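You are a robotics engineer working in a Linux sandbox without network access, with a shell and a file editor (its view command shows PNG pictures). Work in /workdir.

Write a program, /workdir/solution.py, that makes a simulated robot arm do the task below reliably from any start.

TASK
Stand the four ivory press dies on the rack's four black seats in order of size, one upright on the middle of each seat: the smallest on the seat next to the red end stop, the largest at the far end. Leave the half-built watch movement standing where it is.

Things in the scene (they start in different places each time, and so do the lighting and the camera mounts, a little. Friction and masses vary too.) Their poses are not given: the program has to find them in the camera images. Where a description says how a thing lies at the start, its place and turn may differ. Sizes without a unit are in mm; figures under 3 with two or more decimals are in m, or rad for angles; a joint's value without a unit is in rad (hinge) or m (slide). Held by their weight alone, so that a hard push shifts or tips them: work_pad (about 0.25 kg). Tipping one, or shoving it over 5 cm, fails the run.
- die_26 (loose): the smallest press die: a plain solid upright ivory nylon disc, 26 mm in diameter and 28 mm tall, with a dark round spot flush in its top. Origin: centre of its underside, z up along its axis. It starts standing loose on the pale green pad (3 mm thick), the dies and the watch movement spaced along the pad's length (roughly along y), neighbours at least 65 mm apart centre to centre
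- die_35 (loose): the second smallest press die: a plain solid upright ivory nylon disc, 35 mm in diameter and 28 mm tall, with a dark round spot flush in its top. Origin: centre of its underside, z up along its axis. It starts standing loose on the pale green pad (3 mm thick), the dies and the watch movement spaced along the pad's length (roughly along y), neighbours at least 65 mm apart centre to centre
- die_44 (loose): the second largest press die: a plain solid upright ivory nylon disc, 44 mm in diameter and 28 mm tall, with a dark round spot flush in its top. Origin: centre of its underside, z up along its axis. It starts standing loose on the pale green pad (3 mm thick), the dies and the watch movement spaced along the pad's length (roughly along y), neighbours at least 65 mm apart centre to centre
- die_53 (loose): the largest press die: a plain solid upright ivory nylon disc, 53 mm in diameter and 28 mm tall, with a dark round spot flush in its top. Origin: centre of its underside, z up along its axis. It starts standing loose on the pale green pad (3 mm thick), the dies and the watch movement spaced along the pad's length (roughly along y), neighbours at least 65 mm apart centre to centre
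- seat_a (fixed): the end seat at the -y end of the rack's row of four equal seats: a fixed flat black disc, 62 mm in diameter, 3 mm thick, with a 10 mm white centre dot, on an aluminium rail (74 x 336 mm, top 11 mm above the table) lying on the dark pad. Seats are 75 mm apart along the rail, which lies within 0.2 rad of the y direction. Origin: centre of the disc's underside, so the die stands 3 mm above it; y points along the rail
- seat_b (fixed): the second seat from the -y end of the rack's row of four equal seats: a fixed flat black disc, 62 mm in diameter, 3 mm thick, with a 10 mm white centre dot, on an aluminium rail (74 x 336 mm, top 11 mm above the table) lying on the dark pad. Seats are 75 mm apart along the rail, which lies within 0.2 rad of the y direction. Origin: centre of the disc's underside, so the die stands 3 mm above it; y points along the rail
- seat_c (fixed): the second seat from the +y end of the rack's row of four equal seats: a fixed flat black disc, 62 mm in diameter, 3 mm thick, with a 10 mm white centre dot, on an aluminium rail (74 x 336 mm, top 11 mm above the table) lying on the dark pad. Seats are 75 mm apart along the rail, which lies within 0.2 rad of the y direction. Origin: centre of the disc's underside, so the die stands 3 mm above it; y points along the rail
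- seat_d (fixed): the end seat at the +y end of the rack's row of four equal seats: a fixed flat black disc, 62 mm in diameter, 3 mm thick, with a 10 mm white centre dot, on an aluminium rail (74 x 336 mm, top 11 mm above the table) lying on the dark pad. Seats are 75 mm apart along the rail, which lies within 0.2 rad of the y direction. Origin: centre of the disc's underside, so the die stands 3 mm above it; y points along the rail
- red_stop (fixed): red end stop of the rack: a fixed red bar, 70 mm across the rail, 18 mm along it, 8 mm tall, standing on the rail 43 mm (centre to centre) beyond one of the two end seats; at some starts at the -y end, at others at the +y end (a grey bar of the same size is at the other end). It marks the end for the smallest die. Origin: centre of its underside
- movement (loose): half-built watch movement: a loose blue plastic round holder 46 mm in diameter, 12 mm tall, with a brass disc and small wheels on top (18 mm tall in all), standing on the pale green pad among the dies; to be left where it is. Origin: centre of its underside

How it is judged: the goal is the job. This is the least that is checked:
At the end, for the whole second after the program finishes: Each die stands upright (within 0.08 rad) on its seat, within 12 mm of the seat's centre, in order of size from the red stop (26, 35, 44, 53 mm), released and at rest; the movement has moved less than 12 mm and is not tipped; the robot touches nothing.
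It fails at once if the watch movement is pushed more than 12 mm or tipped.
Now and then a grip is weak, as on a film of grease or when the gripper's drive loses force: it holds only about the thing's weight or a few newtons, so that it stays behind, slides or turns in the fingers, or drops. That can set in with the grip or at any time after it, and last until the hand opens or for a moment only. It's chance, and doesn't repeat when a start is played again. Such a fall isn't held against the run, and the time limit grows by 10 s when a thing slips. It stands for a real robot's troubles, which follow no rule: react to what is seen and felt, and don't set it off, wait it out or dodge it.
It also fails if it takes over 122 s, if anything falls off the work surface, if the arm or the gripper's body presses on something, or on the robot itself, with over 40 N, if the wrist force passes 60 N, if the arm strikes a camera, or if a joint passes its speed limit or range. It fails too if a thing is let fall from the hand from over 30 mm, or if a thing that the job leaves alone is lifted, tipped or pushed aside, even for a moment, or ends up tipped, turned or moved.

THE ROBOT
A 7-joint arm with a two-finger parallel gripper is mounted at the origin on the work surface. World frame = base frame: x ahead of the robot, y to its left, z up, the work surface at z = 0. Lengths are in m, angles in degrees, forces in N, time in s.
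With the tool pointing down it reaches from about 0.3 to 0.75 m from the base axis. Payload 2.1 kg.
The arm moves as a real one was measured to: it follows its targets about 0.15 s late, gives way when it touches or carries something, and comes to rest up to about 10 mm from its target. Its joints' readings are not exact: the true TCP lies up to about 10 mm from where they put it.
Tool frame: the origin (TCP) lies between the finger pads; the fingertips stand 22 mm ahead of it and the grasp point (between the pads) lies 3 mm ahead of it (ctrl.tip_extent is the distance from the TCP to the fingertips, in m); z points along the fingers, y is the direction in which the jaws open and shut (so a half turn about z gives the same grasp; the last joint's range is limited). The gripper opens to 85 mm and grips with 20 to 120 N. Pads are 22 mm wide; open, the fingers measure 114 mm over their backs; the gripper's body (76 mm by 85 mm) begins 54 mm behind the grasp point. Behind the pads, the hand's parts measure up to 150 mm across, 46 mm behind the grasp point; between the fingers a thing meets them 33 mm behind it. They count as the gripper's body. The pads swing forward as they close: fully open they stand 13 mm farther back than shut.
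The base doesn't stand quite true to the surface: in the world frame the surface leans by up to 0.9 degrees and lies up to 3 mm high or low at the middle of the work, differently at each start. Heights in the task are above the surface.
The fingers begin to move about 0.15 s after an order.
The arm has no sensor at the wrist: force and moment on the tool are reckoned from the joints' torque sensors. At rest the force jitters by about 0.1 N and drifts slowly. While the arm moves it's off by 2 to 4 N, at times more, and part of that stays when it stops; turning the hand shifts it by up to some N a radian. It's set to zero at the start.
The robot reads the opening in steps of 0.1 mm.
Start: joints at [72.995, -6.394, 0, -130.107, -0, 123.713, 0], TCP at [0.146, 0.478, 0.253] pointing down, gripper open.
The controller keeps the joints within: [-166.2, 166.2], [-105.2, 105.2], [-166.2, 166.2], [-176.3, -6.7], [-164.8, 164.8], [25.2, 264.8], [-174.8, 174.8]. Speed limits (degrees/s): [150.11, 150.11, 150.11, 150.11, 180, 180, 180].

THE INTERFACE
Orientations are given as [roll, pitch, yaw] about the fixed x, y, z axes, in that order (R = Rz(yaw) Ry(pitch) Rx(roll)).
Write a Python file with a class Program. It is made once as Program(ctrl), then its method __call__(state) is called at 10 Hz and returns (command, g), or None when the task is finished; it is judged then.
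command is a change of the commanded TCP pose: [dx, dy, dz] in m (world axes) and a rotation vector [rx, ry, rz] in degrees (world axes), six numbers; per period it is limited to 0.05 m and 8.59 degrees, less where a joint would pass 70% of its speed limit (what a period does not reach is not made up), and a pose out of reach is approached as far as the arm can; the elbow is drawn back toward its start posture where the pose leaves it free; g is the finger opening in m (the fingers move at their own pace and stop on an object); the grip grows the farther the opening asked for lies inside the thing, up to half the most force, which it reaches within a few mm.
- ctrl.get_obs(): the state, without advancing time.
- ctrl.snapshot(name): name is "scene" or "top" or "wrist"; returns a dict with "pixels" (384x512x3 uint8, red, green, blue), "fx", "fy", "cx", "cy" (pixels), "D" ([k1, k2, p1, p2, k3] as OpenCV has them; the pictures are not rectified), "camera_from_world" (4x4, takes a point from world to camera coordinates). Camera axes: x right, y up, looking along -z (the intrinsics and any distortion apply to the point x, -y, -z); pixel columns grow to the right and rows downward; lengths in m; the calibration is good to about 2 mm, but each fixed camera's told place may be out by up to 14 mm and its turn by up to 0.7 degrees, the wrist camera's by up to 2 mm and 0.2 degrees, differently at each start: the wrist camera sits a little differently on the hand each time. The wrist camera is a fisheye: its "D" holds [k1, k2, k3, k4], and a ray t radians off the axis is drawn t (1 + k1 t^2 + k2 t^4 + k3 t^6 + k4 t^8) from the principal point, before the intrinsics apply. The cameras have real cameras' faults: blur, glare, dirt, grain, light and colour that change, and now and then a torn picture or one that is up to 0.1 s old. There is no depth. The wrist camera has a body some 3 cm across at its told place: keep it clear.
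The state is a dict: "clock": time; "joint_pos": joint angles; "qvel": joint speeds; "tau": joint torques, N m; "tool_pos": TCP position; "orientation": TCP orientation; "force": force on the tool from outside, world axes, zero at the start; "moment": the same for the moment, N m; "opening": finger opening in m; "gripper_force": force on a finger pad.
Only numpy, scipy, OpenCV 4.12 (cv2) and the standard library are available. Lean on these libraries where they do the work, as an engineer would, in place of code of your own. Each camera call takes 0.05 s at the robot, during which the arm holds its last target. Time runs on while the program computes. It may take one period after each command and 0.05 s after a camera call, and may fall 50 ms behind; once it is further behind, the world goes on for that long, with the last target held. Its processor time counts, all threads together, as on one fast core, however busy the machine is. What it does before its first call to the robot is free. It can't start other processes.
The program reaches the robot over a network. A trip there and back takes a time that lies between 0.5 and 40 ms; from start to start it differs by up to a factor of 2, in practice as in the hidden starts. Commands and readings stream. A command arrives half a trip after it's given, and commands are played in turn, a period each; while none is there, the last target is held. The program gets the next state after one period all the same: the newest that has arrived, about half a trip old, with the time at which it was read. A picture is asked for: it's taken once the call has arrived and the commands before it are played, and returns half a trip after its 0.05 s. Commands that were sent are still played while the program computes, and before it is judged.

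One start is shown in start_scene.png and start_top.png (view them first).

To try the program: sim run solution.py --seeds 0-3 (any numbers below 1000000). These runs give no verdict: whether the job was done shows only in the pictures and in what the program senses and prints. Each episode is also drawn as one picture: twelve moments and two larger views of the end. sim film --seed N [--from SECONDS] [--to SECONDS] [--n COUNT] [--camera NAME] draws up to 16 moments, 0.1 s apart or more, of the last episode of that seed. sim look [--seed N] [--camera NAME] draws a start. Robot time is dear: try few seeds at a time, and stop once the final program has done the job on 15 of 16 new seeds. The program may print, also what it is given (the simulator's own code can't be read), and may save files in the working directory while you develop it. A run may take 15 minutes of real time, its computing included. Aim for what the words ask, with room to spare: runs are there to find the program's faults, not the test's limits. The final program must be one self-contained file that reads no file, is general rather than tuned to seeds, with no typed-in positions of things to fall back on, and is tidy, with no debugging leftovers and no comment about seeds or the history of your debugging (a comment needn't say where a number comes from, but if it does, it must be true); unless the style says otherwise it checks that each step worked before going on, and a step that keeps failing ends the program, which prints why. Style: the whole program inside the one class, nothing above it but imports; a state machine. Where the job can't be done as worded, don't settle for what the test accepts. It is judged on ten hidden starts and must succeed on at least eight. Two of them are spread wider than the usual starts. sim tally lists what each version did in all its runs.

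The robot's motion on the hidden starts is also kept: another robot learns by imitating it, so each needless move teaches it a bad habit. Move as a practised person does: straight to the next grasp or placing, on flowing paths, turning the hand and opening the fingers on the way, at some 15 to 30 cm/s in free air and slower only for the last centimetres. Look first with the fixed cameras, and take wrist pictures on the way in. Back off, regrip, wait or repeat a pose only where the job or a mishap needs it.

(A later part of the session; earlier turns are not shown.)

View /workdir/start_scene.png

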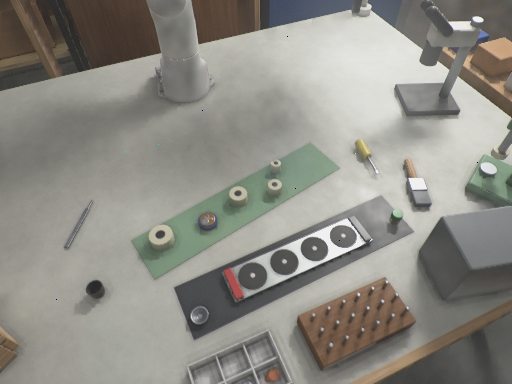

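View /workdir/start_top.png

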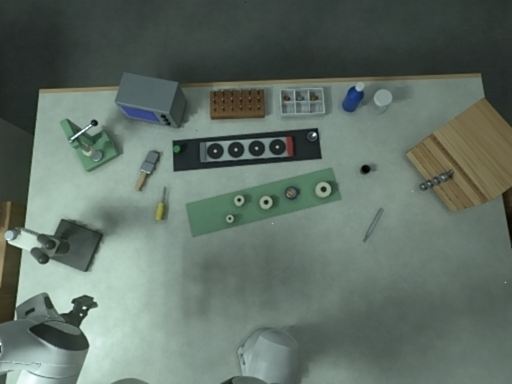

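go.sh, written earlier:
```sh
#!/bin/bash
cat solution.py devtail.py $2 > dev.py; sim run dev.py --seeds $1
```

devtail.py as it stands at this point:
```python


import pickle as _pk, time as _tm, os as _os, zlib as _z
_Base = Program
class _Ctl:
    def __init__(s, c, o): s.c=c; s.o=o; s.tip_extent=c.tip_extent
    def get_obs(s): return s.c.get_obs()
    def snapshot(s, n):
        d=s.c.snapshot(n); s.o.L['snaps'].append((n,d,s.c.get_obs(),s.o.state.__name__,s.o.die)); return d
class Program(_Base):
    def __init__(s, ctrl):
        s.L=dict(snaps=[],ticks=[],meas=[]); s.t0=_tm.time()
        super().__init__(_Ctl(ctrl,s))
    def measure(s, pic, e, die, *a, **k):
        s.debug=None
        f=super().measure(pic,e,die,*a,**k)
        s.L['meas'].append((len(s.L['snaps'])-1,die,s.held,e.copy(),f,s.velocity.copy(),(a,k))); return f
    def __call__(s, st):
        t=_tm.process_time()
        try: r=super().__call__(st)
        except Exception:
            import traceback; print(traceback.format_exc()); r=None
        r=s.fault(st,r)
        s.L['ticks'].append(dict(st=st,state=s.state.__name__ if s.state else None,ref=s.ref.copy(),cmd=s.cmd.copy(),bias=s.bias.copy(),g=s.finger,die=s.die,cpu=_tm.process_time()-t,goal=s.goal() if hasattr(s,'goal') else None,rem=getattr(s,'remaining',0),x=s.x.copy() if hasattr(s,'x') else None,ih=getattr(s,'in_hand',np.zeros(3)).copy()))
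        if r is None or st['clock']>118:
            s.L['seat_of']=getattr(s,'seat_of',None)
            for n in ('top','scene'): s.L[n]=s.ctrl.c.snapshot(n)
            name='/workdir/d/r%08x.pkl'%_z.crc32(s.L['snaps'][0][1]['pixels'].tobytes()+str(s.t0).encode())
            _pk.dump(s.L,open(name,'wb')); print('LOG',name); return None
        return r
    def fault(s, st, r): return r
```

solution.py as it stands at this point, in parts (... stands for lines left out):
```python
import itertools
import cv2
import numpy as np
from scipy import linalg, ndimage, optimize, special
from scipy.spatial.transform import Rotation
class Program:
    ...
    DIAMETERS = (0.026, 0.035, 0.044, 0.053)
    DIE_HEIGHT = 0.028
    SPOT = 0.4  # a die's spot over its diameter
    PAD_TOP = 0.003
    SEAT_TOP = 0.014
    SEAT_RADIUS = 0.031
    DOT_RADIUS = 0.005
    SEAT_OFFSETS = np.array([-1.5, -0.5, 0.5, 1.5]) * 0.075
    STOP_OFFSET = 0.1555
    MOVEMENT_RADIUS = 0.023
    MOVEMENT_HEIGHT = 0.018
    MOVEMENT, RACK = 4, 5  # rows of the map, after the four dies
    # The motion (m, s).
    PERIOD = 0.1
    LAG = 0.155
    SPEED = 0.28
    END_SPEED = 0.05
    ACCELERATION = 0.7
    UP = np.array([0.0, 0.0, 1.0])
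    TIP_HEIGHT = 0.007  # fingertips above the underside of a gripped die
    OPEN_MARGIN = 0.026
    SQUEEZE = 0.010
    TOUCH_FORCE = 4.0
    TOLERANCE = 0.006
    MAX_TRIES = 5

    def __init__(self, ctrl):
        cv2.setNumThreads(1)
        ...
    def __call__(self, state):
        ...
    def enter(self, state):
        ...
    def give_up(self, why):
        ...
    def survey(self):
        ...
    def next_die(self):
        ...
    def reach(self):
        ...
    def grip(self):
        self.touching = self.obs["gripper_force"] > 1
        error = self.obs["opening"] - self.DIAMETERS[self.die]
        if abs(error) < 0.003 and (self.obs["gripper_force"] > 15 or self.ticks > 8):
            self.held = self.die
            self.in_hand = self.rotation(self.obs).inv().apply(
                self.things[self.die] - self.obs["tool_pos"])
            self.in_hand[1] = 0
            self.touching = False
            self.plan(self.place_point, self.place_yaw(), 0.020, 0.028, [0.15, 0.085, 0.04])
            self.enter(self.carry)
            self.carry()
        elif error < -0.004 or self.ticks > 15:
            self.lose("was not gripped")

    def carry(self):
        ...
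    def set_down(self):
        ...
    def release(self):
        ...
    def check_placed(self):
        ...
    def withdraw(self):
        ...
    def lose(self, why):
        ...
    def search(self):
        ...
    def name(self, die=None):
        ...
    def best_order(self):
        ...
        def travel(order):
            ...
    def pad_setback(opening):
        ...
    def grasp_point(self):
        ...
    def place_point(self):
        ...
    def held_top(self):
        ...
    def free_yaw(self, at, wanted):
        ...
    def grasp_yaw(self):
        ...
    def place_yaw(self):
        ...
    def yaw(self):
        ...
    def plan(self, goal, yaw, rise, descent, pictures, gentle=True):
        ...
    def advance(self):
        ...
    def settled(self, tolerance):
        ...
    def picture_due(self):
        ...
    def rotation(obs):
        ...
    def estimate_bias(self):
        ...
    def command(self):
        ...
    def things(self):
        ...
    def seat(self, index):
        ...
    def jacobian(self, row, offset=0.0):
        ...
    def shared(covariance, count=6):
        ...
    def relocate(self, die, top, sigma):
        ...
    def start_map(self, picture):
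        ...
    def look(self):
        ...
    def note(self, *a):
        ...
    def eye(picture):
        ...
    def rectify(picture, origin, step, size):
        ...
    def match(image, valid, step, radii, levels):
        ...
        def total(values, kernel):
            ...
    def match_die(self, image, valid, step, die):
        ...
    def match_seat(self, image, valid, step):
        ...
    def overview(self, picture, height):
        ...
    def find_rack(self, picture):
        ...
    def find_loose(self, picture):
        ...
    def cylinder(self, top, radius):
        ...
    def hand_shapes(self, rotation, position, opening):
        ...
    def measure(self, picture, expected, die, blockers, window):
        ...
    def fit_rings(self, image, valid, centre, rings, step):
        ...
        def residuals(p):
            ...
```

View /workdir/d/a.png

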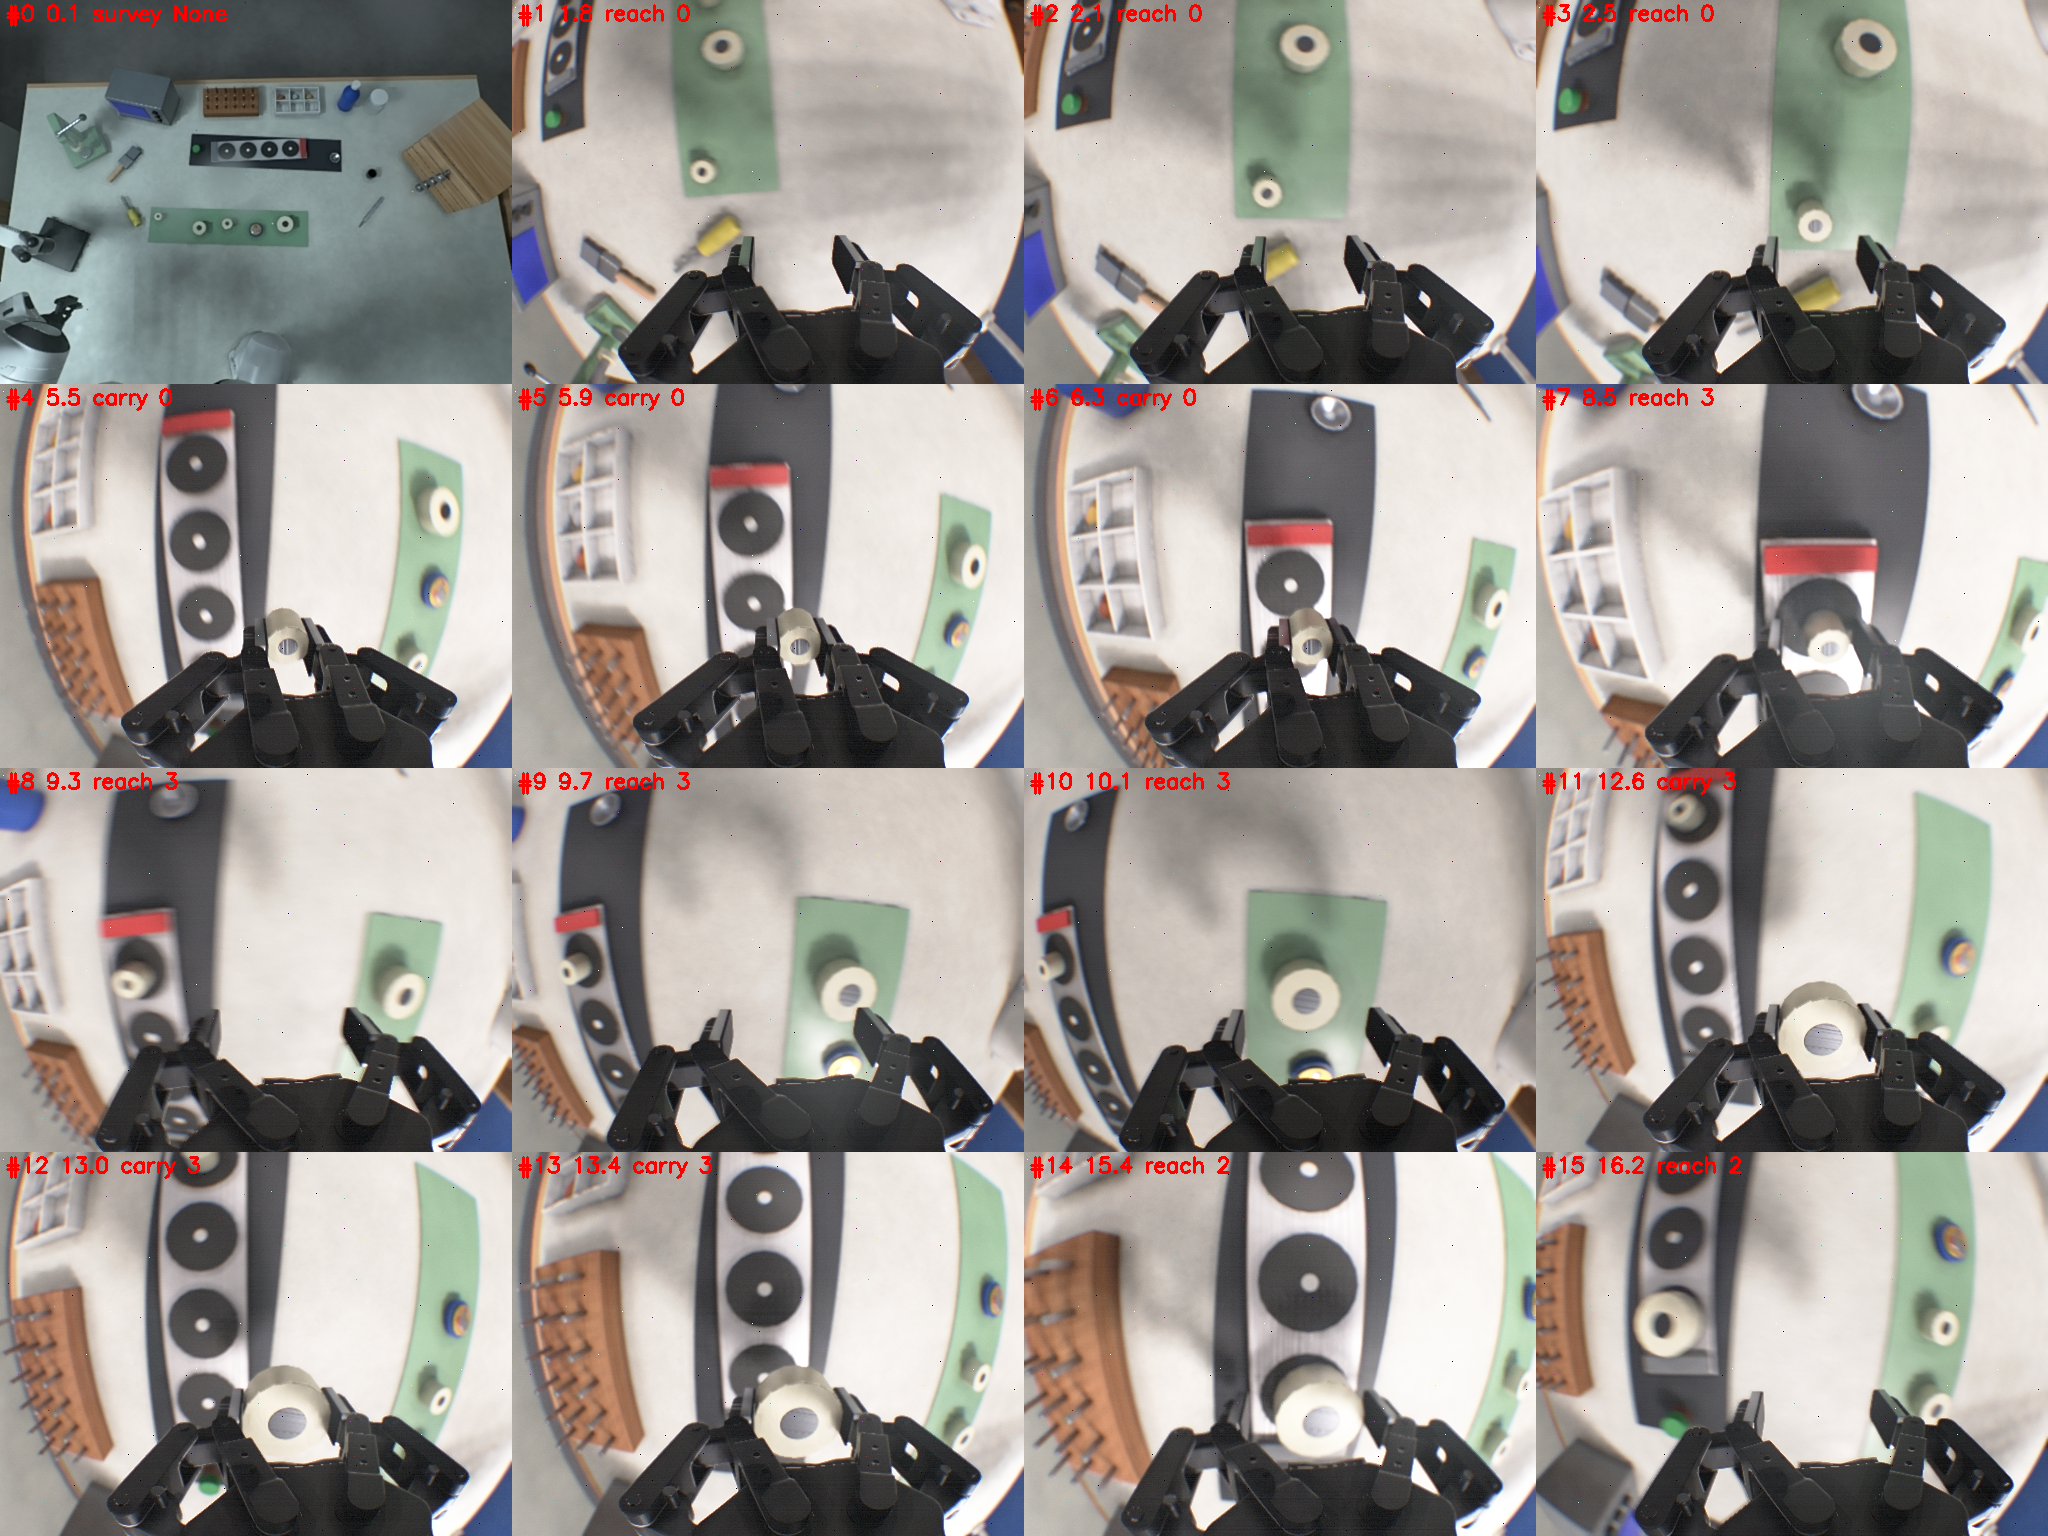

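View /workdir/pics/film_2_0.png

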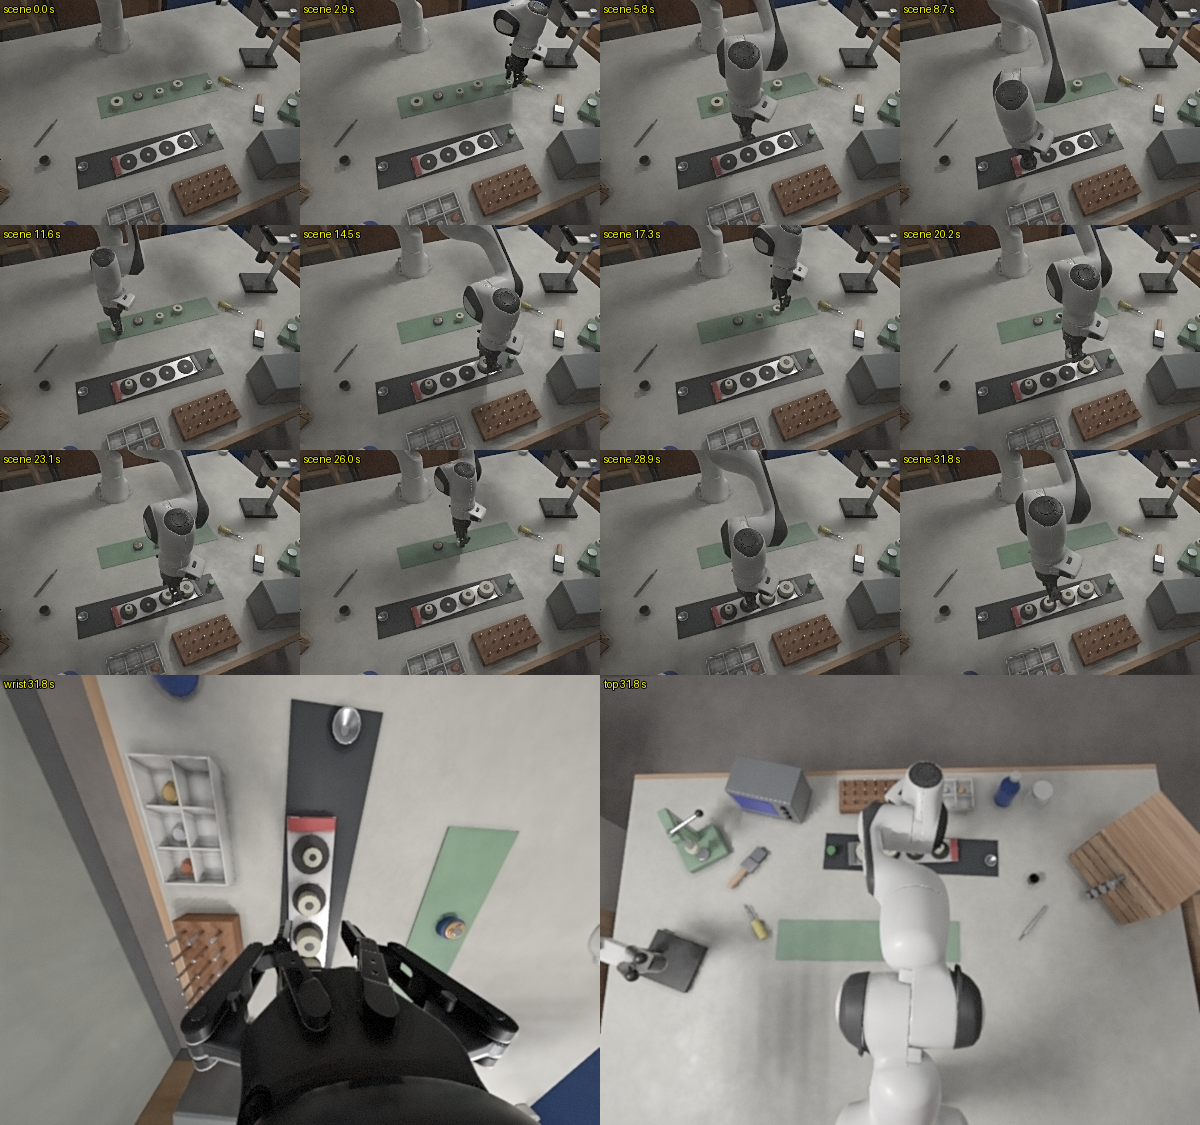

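```bash
cd /workdir; sed -i 's/cmd=s.cmd.copy(),/cmd=s.cmd.copy(),cr=s.cmd_rot.as_quat(),rr=s.ref_rot.as_quat(),tsent=s.sent[-2][0],/' devtail.py; sed -i 's/if abs(error) < 0.003 and/if -0.0055 < error < 0.003 and/; s/error < -0.004 or/error < -0.0055 or/; s/- 0.004:$/- 0.007:/; s/SQUEEZE = 0.010/SQUEEZE = 0.016/; s/TIP_HEIGHT = 0.007/TIP_HEIGHT = 0.009/; s/if found:\n                self.in_hand/XX/' solution.py
python3 - <<'E'
s=open('solution.py').read()
s=s.replace("            if found:\n                self.in_hand","            if found and False:\n                self.in_hand")
open('solution.py','w').write(s)
E
./go.sh 7; ./go.sh 11
```

```text
seed 7: ran (29.78 s, 1.08 s of it while the program computed)
  peaks (forces smoothed over 0.04 s; joint_speed as a share of its limit): {'wrist_N': 10.26, 'joint_speed': 0.42}
  printed:
    the 35 mm die True miss 1.0
    the 53 mm die True miss 5.2
    the 44 mm die True miss 3.0
    the 26 mm die True miss 3.8
    All four dies stand on their seats.
    LOG /workdir/d/r6bfc86ac.pkl
seed 7 drawn, picture: /workdir/pics/film_3_7.png
1 run
seed 11: ran (28.35 s, 1.34 s of it while the program computed)
  peaks (forces smoothed over 0.04 s; joint_speed as a share of its limit): {'wrist_N': 9.56, 'joint_speed': 0.46}
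  printed:
    the 44 mm die True miss 9.0
    the 53 mm die False miss 3.7
    the 26 mm die True miss 5.2
    the 35 mm die True miss 7.2
    All four dies stand on their seats.
    LOG /workdir/d/re3a670e6.pkl
seed 11 drawn, picture: /workdir/pics/film_4_11.png
1 run
```

```bash
cd /workdir; cat > jm.py <<'E'
import pickle,numpy as np,matplotlib
E
python3 jm.py; cat > jm.py <<'E'
import pickle,numpy as np,glob,cv2,sys
from scipy.spatial.transform import Rotation as R, Slerp
np.set_printoptions(precision=2,suppress=True,linewidth=200)
A=[0,0,0,.0825,-.0825,0,.088];D=[.333,0,.316,0,.384,0,0];AL=np.radians([0,-90,90,90,-90,90,90])
def fk(q):
    T=np.eye(4);F=[]
    for a,d,al,t in zip(A,D,AL,q):
        c,s,ca,sa=np.cos(t),np.sin(t),np.cos(al),np.sin(al)
        T=T@np.array([[c,-s,0,a],[s*ca,c*ca,-sa,-sa*d],[s*sa,c*sa,ca,ca*d],[0,0,0,1]]);F.append(T)
    return F
def jac(q,p): return np.array([np.r_[np.cross(T[:3,2],p-T[:3,3]),T[:3,2]] for T in fk(q)]).T
def load(f):
    L=pickle.load(open(glob.glob('d/r%s*'%f)[0],'rb'));K=L['ticks'][:-1]
    T=[];P=[];Q=[]
    for a,b in zip(K,K[1:]): T+=[b['tsent'],b['tsent']+.097];P+=[a['cmd'],b['cmd']];Q+=[a['cr'],b['cr']]
    T=np.array(T);P=np.array(P);sl=Slerp(T,R.from_quat(Q))
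    out=[]
    for k in K[5:]:
        s=k['st'];t=s['clock'];q=np.radians(s['joint_pos']);J=jac(q,s['tool_pos'])
        def c(t):
            t=np.clip(t,T[0],T[-1]);return np.array([np.interp(t,T,P[:,a]) for a in range(3)]),sl(t)
        def d(a,b): return np.r_[a[0]-b[0],(a[1]*b[1].inv()).as_rotvec()]
        m=(s['tool_pos'],R.from_euler('xyz',s['orientation'],degrees=True))
        out.append(dict(t=t,q=q,qd=np.radians(s['qvel']),J=J,e=d(m,c(t-.155)),v=d(c(t-.105),c(t-.205))/.1,state=k['state'],tau=s['tau']))
    return out
if __name__=='__main__':
    img=[]
    for f in sys.argv[1:]:
        O=load(f)
        print(np.linalg.inv(fk(O[0]['q'])[-1])@np.r_[pickle.load(open(glob.glob('d/r%s*'%f)[0],'rb'))['ticks'][5]['st']['tool_pos'],1]*1e3)
        idx=[0,1,3,4,5,6]
        im=np.full((6*130,1500,3),255,np.uint8)
        E=np.array([np.linalg.solve(o['J'][:,idx],o['e']) for o in O]);V=np.array([np.linalg.solve(o['J'][:,idx],o['v']) for o in O]);t=np.array([o['t'] for o in O]);QD=np.array([o['qd'][idx] for o in O])
        print('q3 range',np.degrees([min(o['q'][2] for o in O),max(o['q'][2] for o in O)]))
        for j in range(6):
            y0=65+130*j;cv2.line(im,(0,y0),(1500,y0),(200,200,200));cv2.putText(im,'j%d'%(idx[j]+1),(0,y0-40),0,.6,(0,0,0))
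            for y,col in ((np.degrees(E[:,j])*25,(0,0,255)),(-np.degrees(V[:,j])*1.5,(255,0,0)),(-np.degrees(QD[:,j])*1.5,(0,160,0))):
                cv2.polylines(im,[np.c_[t*50,y0-y].astype(np.int32)],False,col,1,cv2.LINE_AA)
            X=np.c_[np.tanh(V[:,j]/.02),V[:,j],np.ones(len(t))];b=np.linalg.lstsq(X,E[:,j],rcond=None)[0];print(idx[j]+1,np.degrees(b[0]).round(2),b[1].round(3),np.degrees(b[2]).round(2),np.degrees([E[:,j].std(),(E[:,j]-X@b).std()]))
        img.append(im)
    cv2.imwrite('d/a.png',np.vstack(img))
E
python3 jm.py 6bfc e3a6
```

View /workdir/d/a.png

```text
[   0.    -0.   258.4 1000. ]
q3 range [-16.45   3.68]
1 -0.18 0.007 0.04 [0.22 0.21]
2 -0.34 -0.068 -0.0 [1.71 0.84]
4 -0.25 -0.074 -0.13 [1.94 0.91]
5 -0.84 -0.069 0.06 [1.42 1.09]
6 -0.31 -0.097 -0.24 [1.75 1.26]
7 -1.18 -0.011 0.27 [1.52 1.14]
[  -0.    -0.   258.4 1000. ]
q3 range [-18.61   5.06]
1 -0.14 0.003 0.07 [0.22 0.21]
2 -0.46 -0.059 -0.1 [1.43 0.83]
4 -0.47 -0.06 -0.27 [1.54 0.9 ]
5 -0.96 -0.043 0.01 [1.31 1.04]
6 -0.26 -0.086 -0.2 [1.62 1.14]
7 -0.95 -0.023 0.52 [1.39 1.09]
Traceback (most recent call last):
  File "/workdir/jm.py", line 1, in <module>
    import pickle,numpy as np,matplotlib
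ModuleNotFoundError: No module named 'matplotlib'
```

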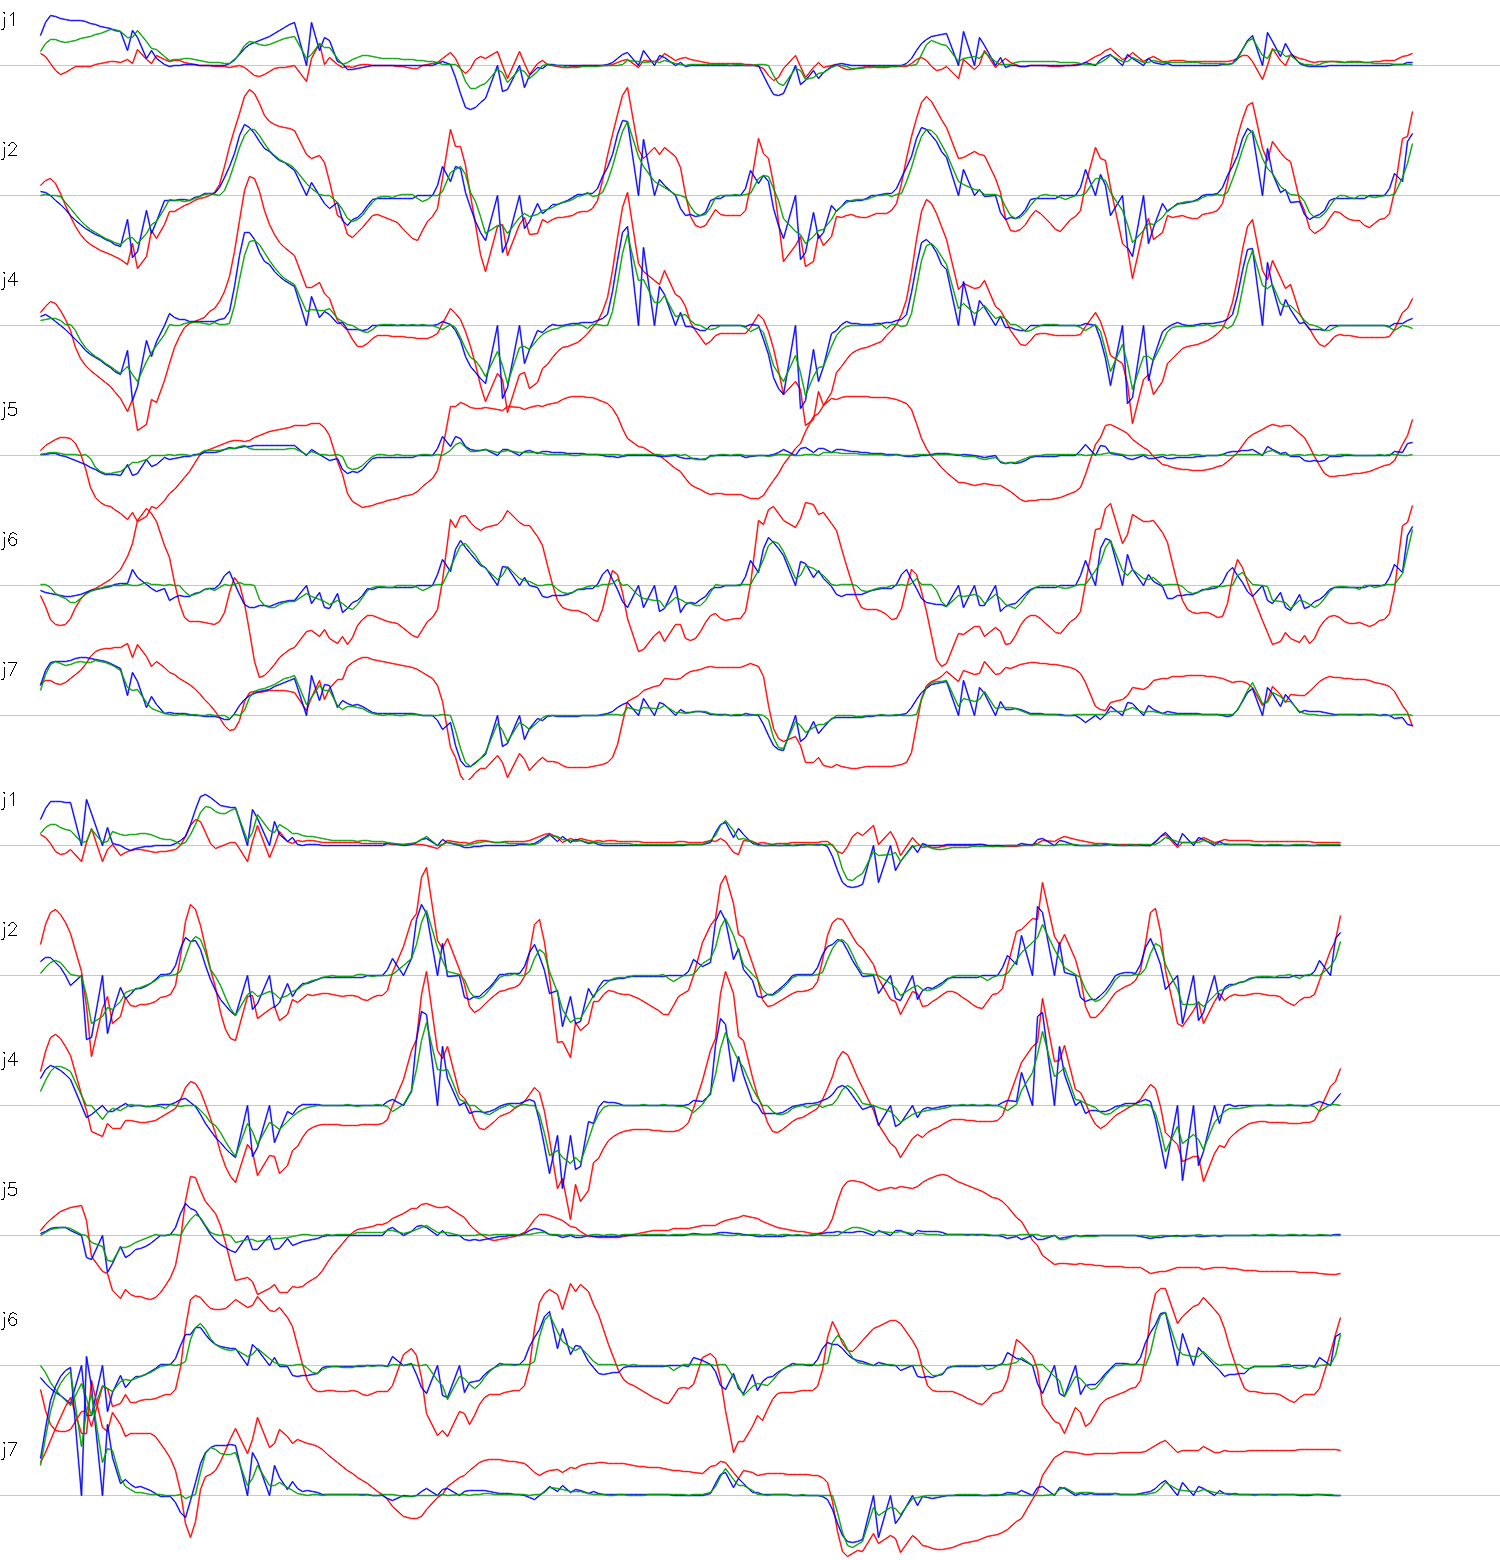

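```bash
cd /workdir; cat > jm2.py <<'E'
from jm import *
from scipy.optimize import least_squares
import sys
Os=[load(f) for f in sys.argv[1:]]
def prep(O):
    O=[o for o in O]
    J=np.array([o['J'] for o in O]);e=np.array([o['e'] for o in O]);qd=np.array([o['qd'] for o in O])
    t=np.array([o['t'] for o in O]);q=np.array([o['q'] for o in O])
    Jf=np.array([jac(o['q'],(fk(o['q'])[-1]@[0,0,.107,1])[:3]) for o in O])
    ok=np.array([o['state'] in('reach','carry','withdraw') for o in O])
    dt=np.diff(t,prepend=t[0]-.1); 
    for k in (0,1,-1): ok&=np.roll(dt,k)<.12
    h=np.zeros_like(q)
    for i in range(1,len(q)):
        d=q[i]-q[i-1]; h[i]=np.sign(d)+(h[i-1]-np.sign(d))*np.exp(-np.abs(d)/.002)
    return J[ok],Jf[ok],e[ok],qd[ok],h[ok],np.gradient(qd,t,axis=0)[ok]
Ds=[prep(O) for O in Os]
W=np.r_[1e3,1e3,1e3,100,100,100]
def pred(p,D,mode):
    J,Jf,e,qd,h,qdd=D
    s=h if 'h' in mode else np.tanh(qd/.01)
    tau=p[:7]*s
    if 'K' in mode:
        K=np.diag([40,30,50,25,35,25,10.])+np.einsum('nij,i,nik->njk',Jf,np.repeat(p[14:16],3),Jf)
        dq=np.linalg.solve(K,tau[...,None])[...,0]+p[7:14]*qd
    else: dq=tau/30+p[7:14]*qd
    return -np.einsum('nij,nj->ni',J,dq)
for mode in ('','h','K','Kh'):
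  for D in Ds+[[np.concatenate(x) for x in zip(*Ds)]]:
    p0=np.r_[np.ones(7)*.5,np.zeros(7),400,15]
    r=least_squares(lambda p:np.r_[((pred(p,D,mode)-D[2])*W).ravel(),p[7:14]*20],p0,x_scale=np.r_[np.ones(7),np.ones(7)*.1,400,15])
    print(mode,r.x,'\n   ',(D[2]*W).std(0),((pred(r.x,D,mode)-D[2])*W).std(0),((pred(r.x,D,mode)-D[2])*W).mean(0))
E
python3 jm2.py 6bfc e3a6
```

```text
 [  0.11  -0.01   0.12   0.13   0.37   0.36   0.46  -0.03   0.08  -0.     0.07  -0.01   0.14   0.02 400.    15.  ] 
    [8.47 3.84 5.31 1.15 1.72 1.33] [3.17 1.93 2.74 1.12 1.02 0.67] [-0.29 -0.96 -0.77 -0.25 -0.31  0.26]
 [  0.09   0.07   0.08   0.15   0.51   0.43   0.52  -0.01   0.07  -0.     0.06   0.     0.13   0.02 400.    15.  ] 
    [6.42 2.99 5.5  1.4  1.5  1.53] [3.15 2.11 3.19 0.9  0.88 0.95] [ 0.63 -0.93 -0.01  0.14 -0.26  0.47]
 [  0.09   0.03   0.09   0.13   0.39   0.4    0.44  -0.02   0.07  -0.     0.07   0.01   0.14   0.02 400.    15.  ] 
    [7.69 3.48 5.4  1.28 1.64 1.43] [3.22 2.01 3.07 1.05 0.96 0.82] [ 0.15 -0.94 -0.39 -0.08 -0.3   0.36]
h [ -0.01   0.03  -0.01   0.17   0.39  -0.04   0.33  -0.01   0.07   0.01   0.07   0.     0.2    0.02 400.    15.  ] 
    [8.47 3.84 5.31 1.15 1.72 1.33] [3.3  2.   2.8  1.05 1.18 0.65] [ 0.26 -0.89 -0.54 -0.05 -0.58 -0.04]
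h [  0.02   0.06  -0.02   0.17   0.32  -0.02   0.35  -0.     0.07   0.01   0.06   0.04   0.19   0.03 400.    15.  ] 
    [6.42 2.99 5.5  1.4  1.5  1.53] [3.59 1.94 3.09 0.8  1.04 0.67] [ 0.71 -0.8  -0.1   0.26 -0.44 -0.02]
h [  0.     0.04  -0.01   0.17   0.35  -0.02   0.33  -0.01   0.07   0.01   0.07   0.03   0.19   0.03 400.    15.  ] 
    [7.69 3.48 5.4  1.28 1.64 1.43] [3.44 1.99 3.01 0.96 1.12 0.67] [ 0.46 -0.89 -0.32  0.08 -0.52 -0.03]
K [  1.6    1.37   0.91   1.72   0.66   0.5    0.22  -0.02   0.05  -0.     0.05   0.01   0.11   0.02 760.67   3.26] 
    [8.47 3.84 5.31 1.15 1.72 1.33] [2.3  1.77 2.16 0.74 0.9  0.8 ] [-0.32 -0.87  0.73 -0.35 -0.46  0.26]
K [  1.01   1.3    0.62   1.03   0.98   0.52   0.25  -0.01   0.04  -0.01   0.03  -0.05   0.08   0.02 528.93   4.4 ] 
    [6.42 2.99 5.5  1.4  1.5  1.53] [2.26 1.72 2.56 0.72 0.71 0.93] [ 0.19 -0.66  1.28  0.06 -0.5   0.55]
K [  1.45   1.34   0.79   1.35   0.77   0.5    0.22  -0.02   0.04  -0.     0.04  -0.01   0.1    0.02 665.91   3.46] 
    [7.69 3.48 5.4  1.28 1.64 1.43] [2.35 1.76 2.41 0.75 0.81 0.91] [-0.13 -0.77  1.01 -0.17 -0.52  0.38]
Kh [   0.84    1.69    0.06    1.53    0.88    0.17    0.42   -0.02    0.05    0.01    0.05    0.01    0.13    0.02 1008.46   24.09] 
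    [8.47 3.84 5.31 1.15 1.72 1.33] [2.43 1.76 2.11 0.64 1.13 0.44] [-0.27 -0.51  1.04 -0.04 -0.7   0.16]
Kh [   0.36    3.      0.11    1.38    1.31    0.07    1.07   -0.      0.04    0.      0.04    0.04    0.12    0.04 1524.41   89.01] 
    [6.42 2.99 5.5  1.4  1.5  1.53] [2.04 1.46 2.33 0.53 0.86 0.63] [ 0.19 -0.42  1.97  0.11 -0.8   0.25]
Kh [   0.71    2.01    0.12    1.34    0.94    0.16    0.55   -0.01    0.05    0.01    0.05    0.03    0.13    0.03 1080.84   35.88] 
    [7.69 3.48 5.4  1.28 1.64 1.43] [2.32 1.66 2.29 0.57 0.98 0.54] [-0.13 -0.46  1.5   0.04 -0.75  0.18]
```

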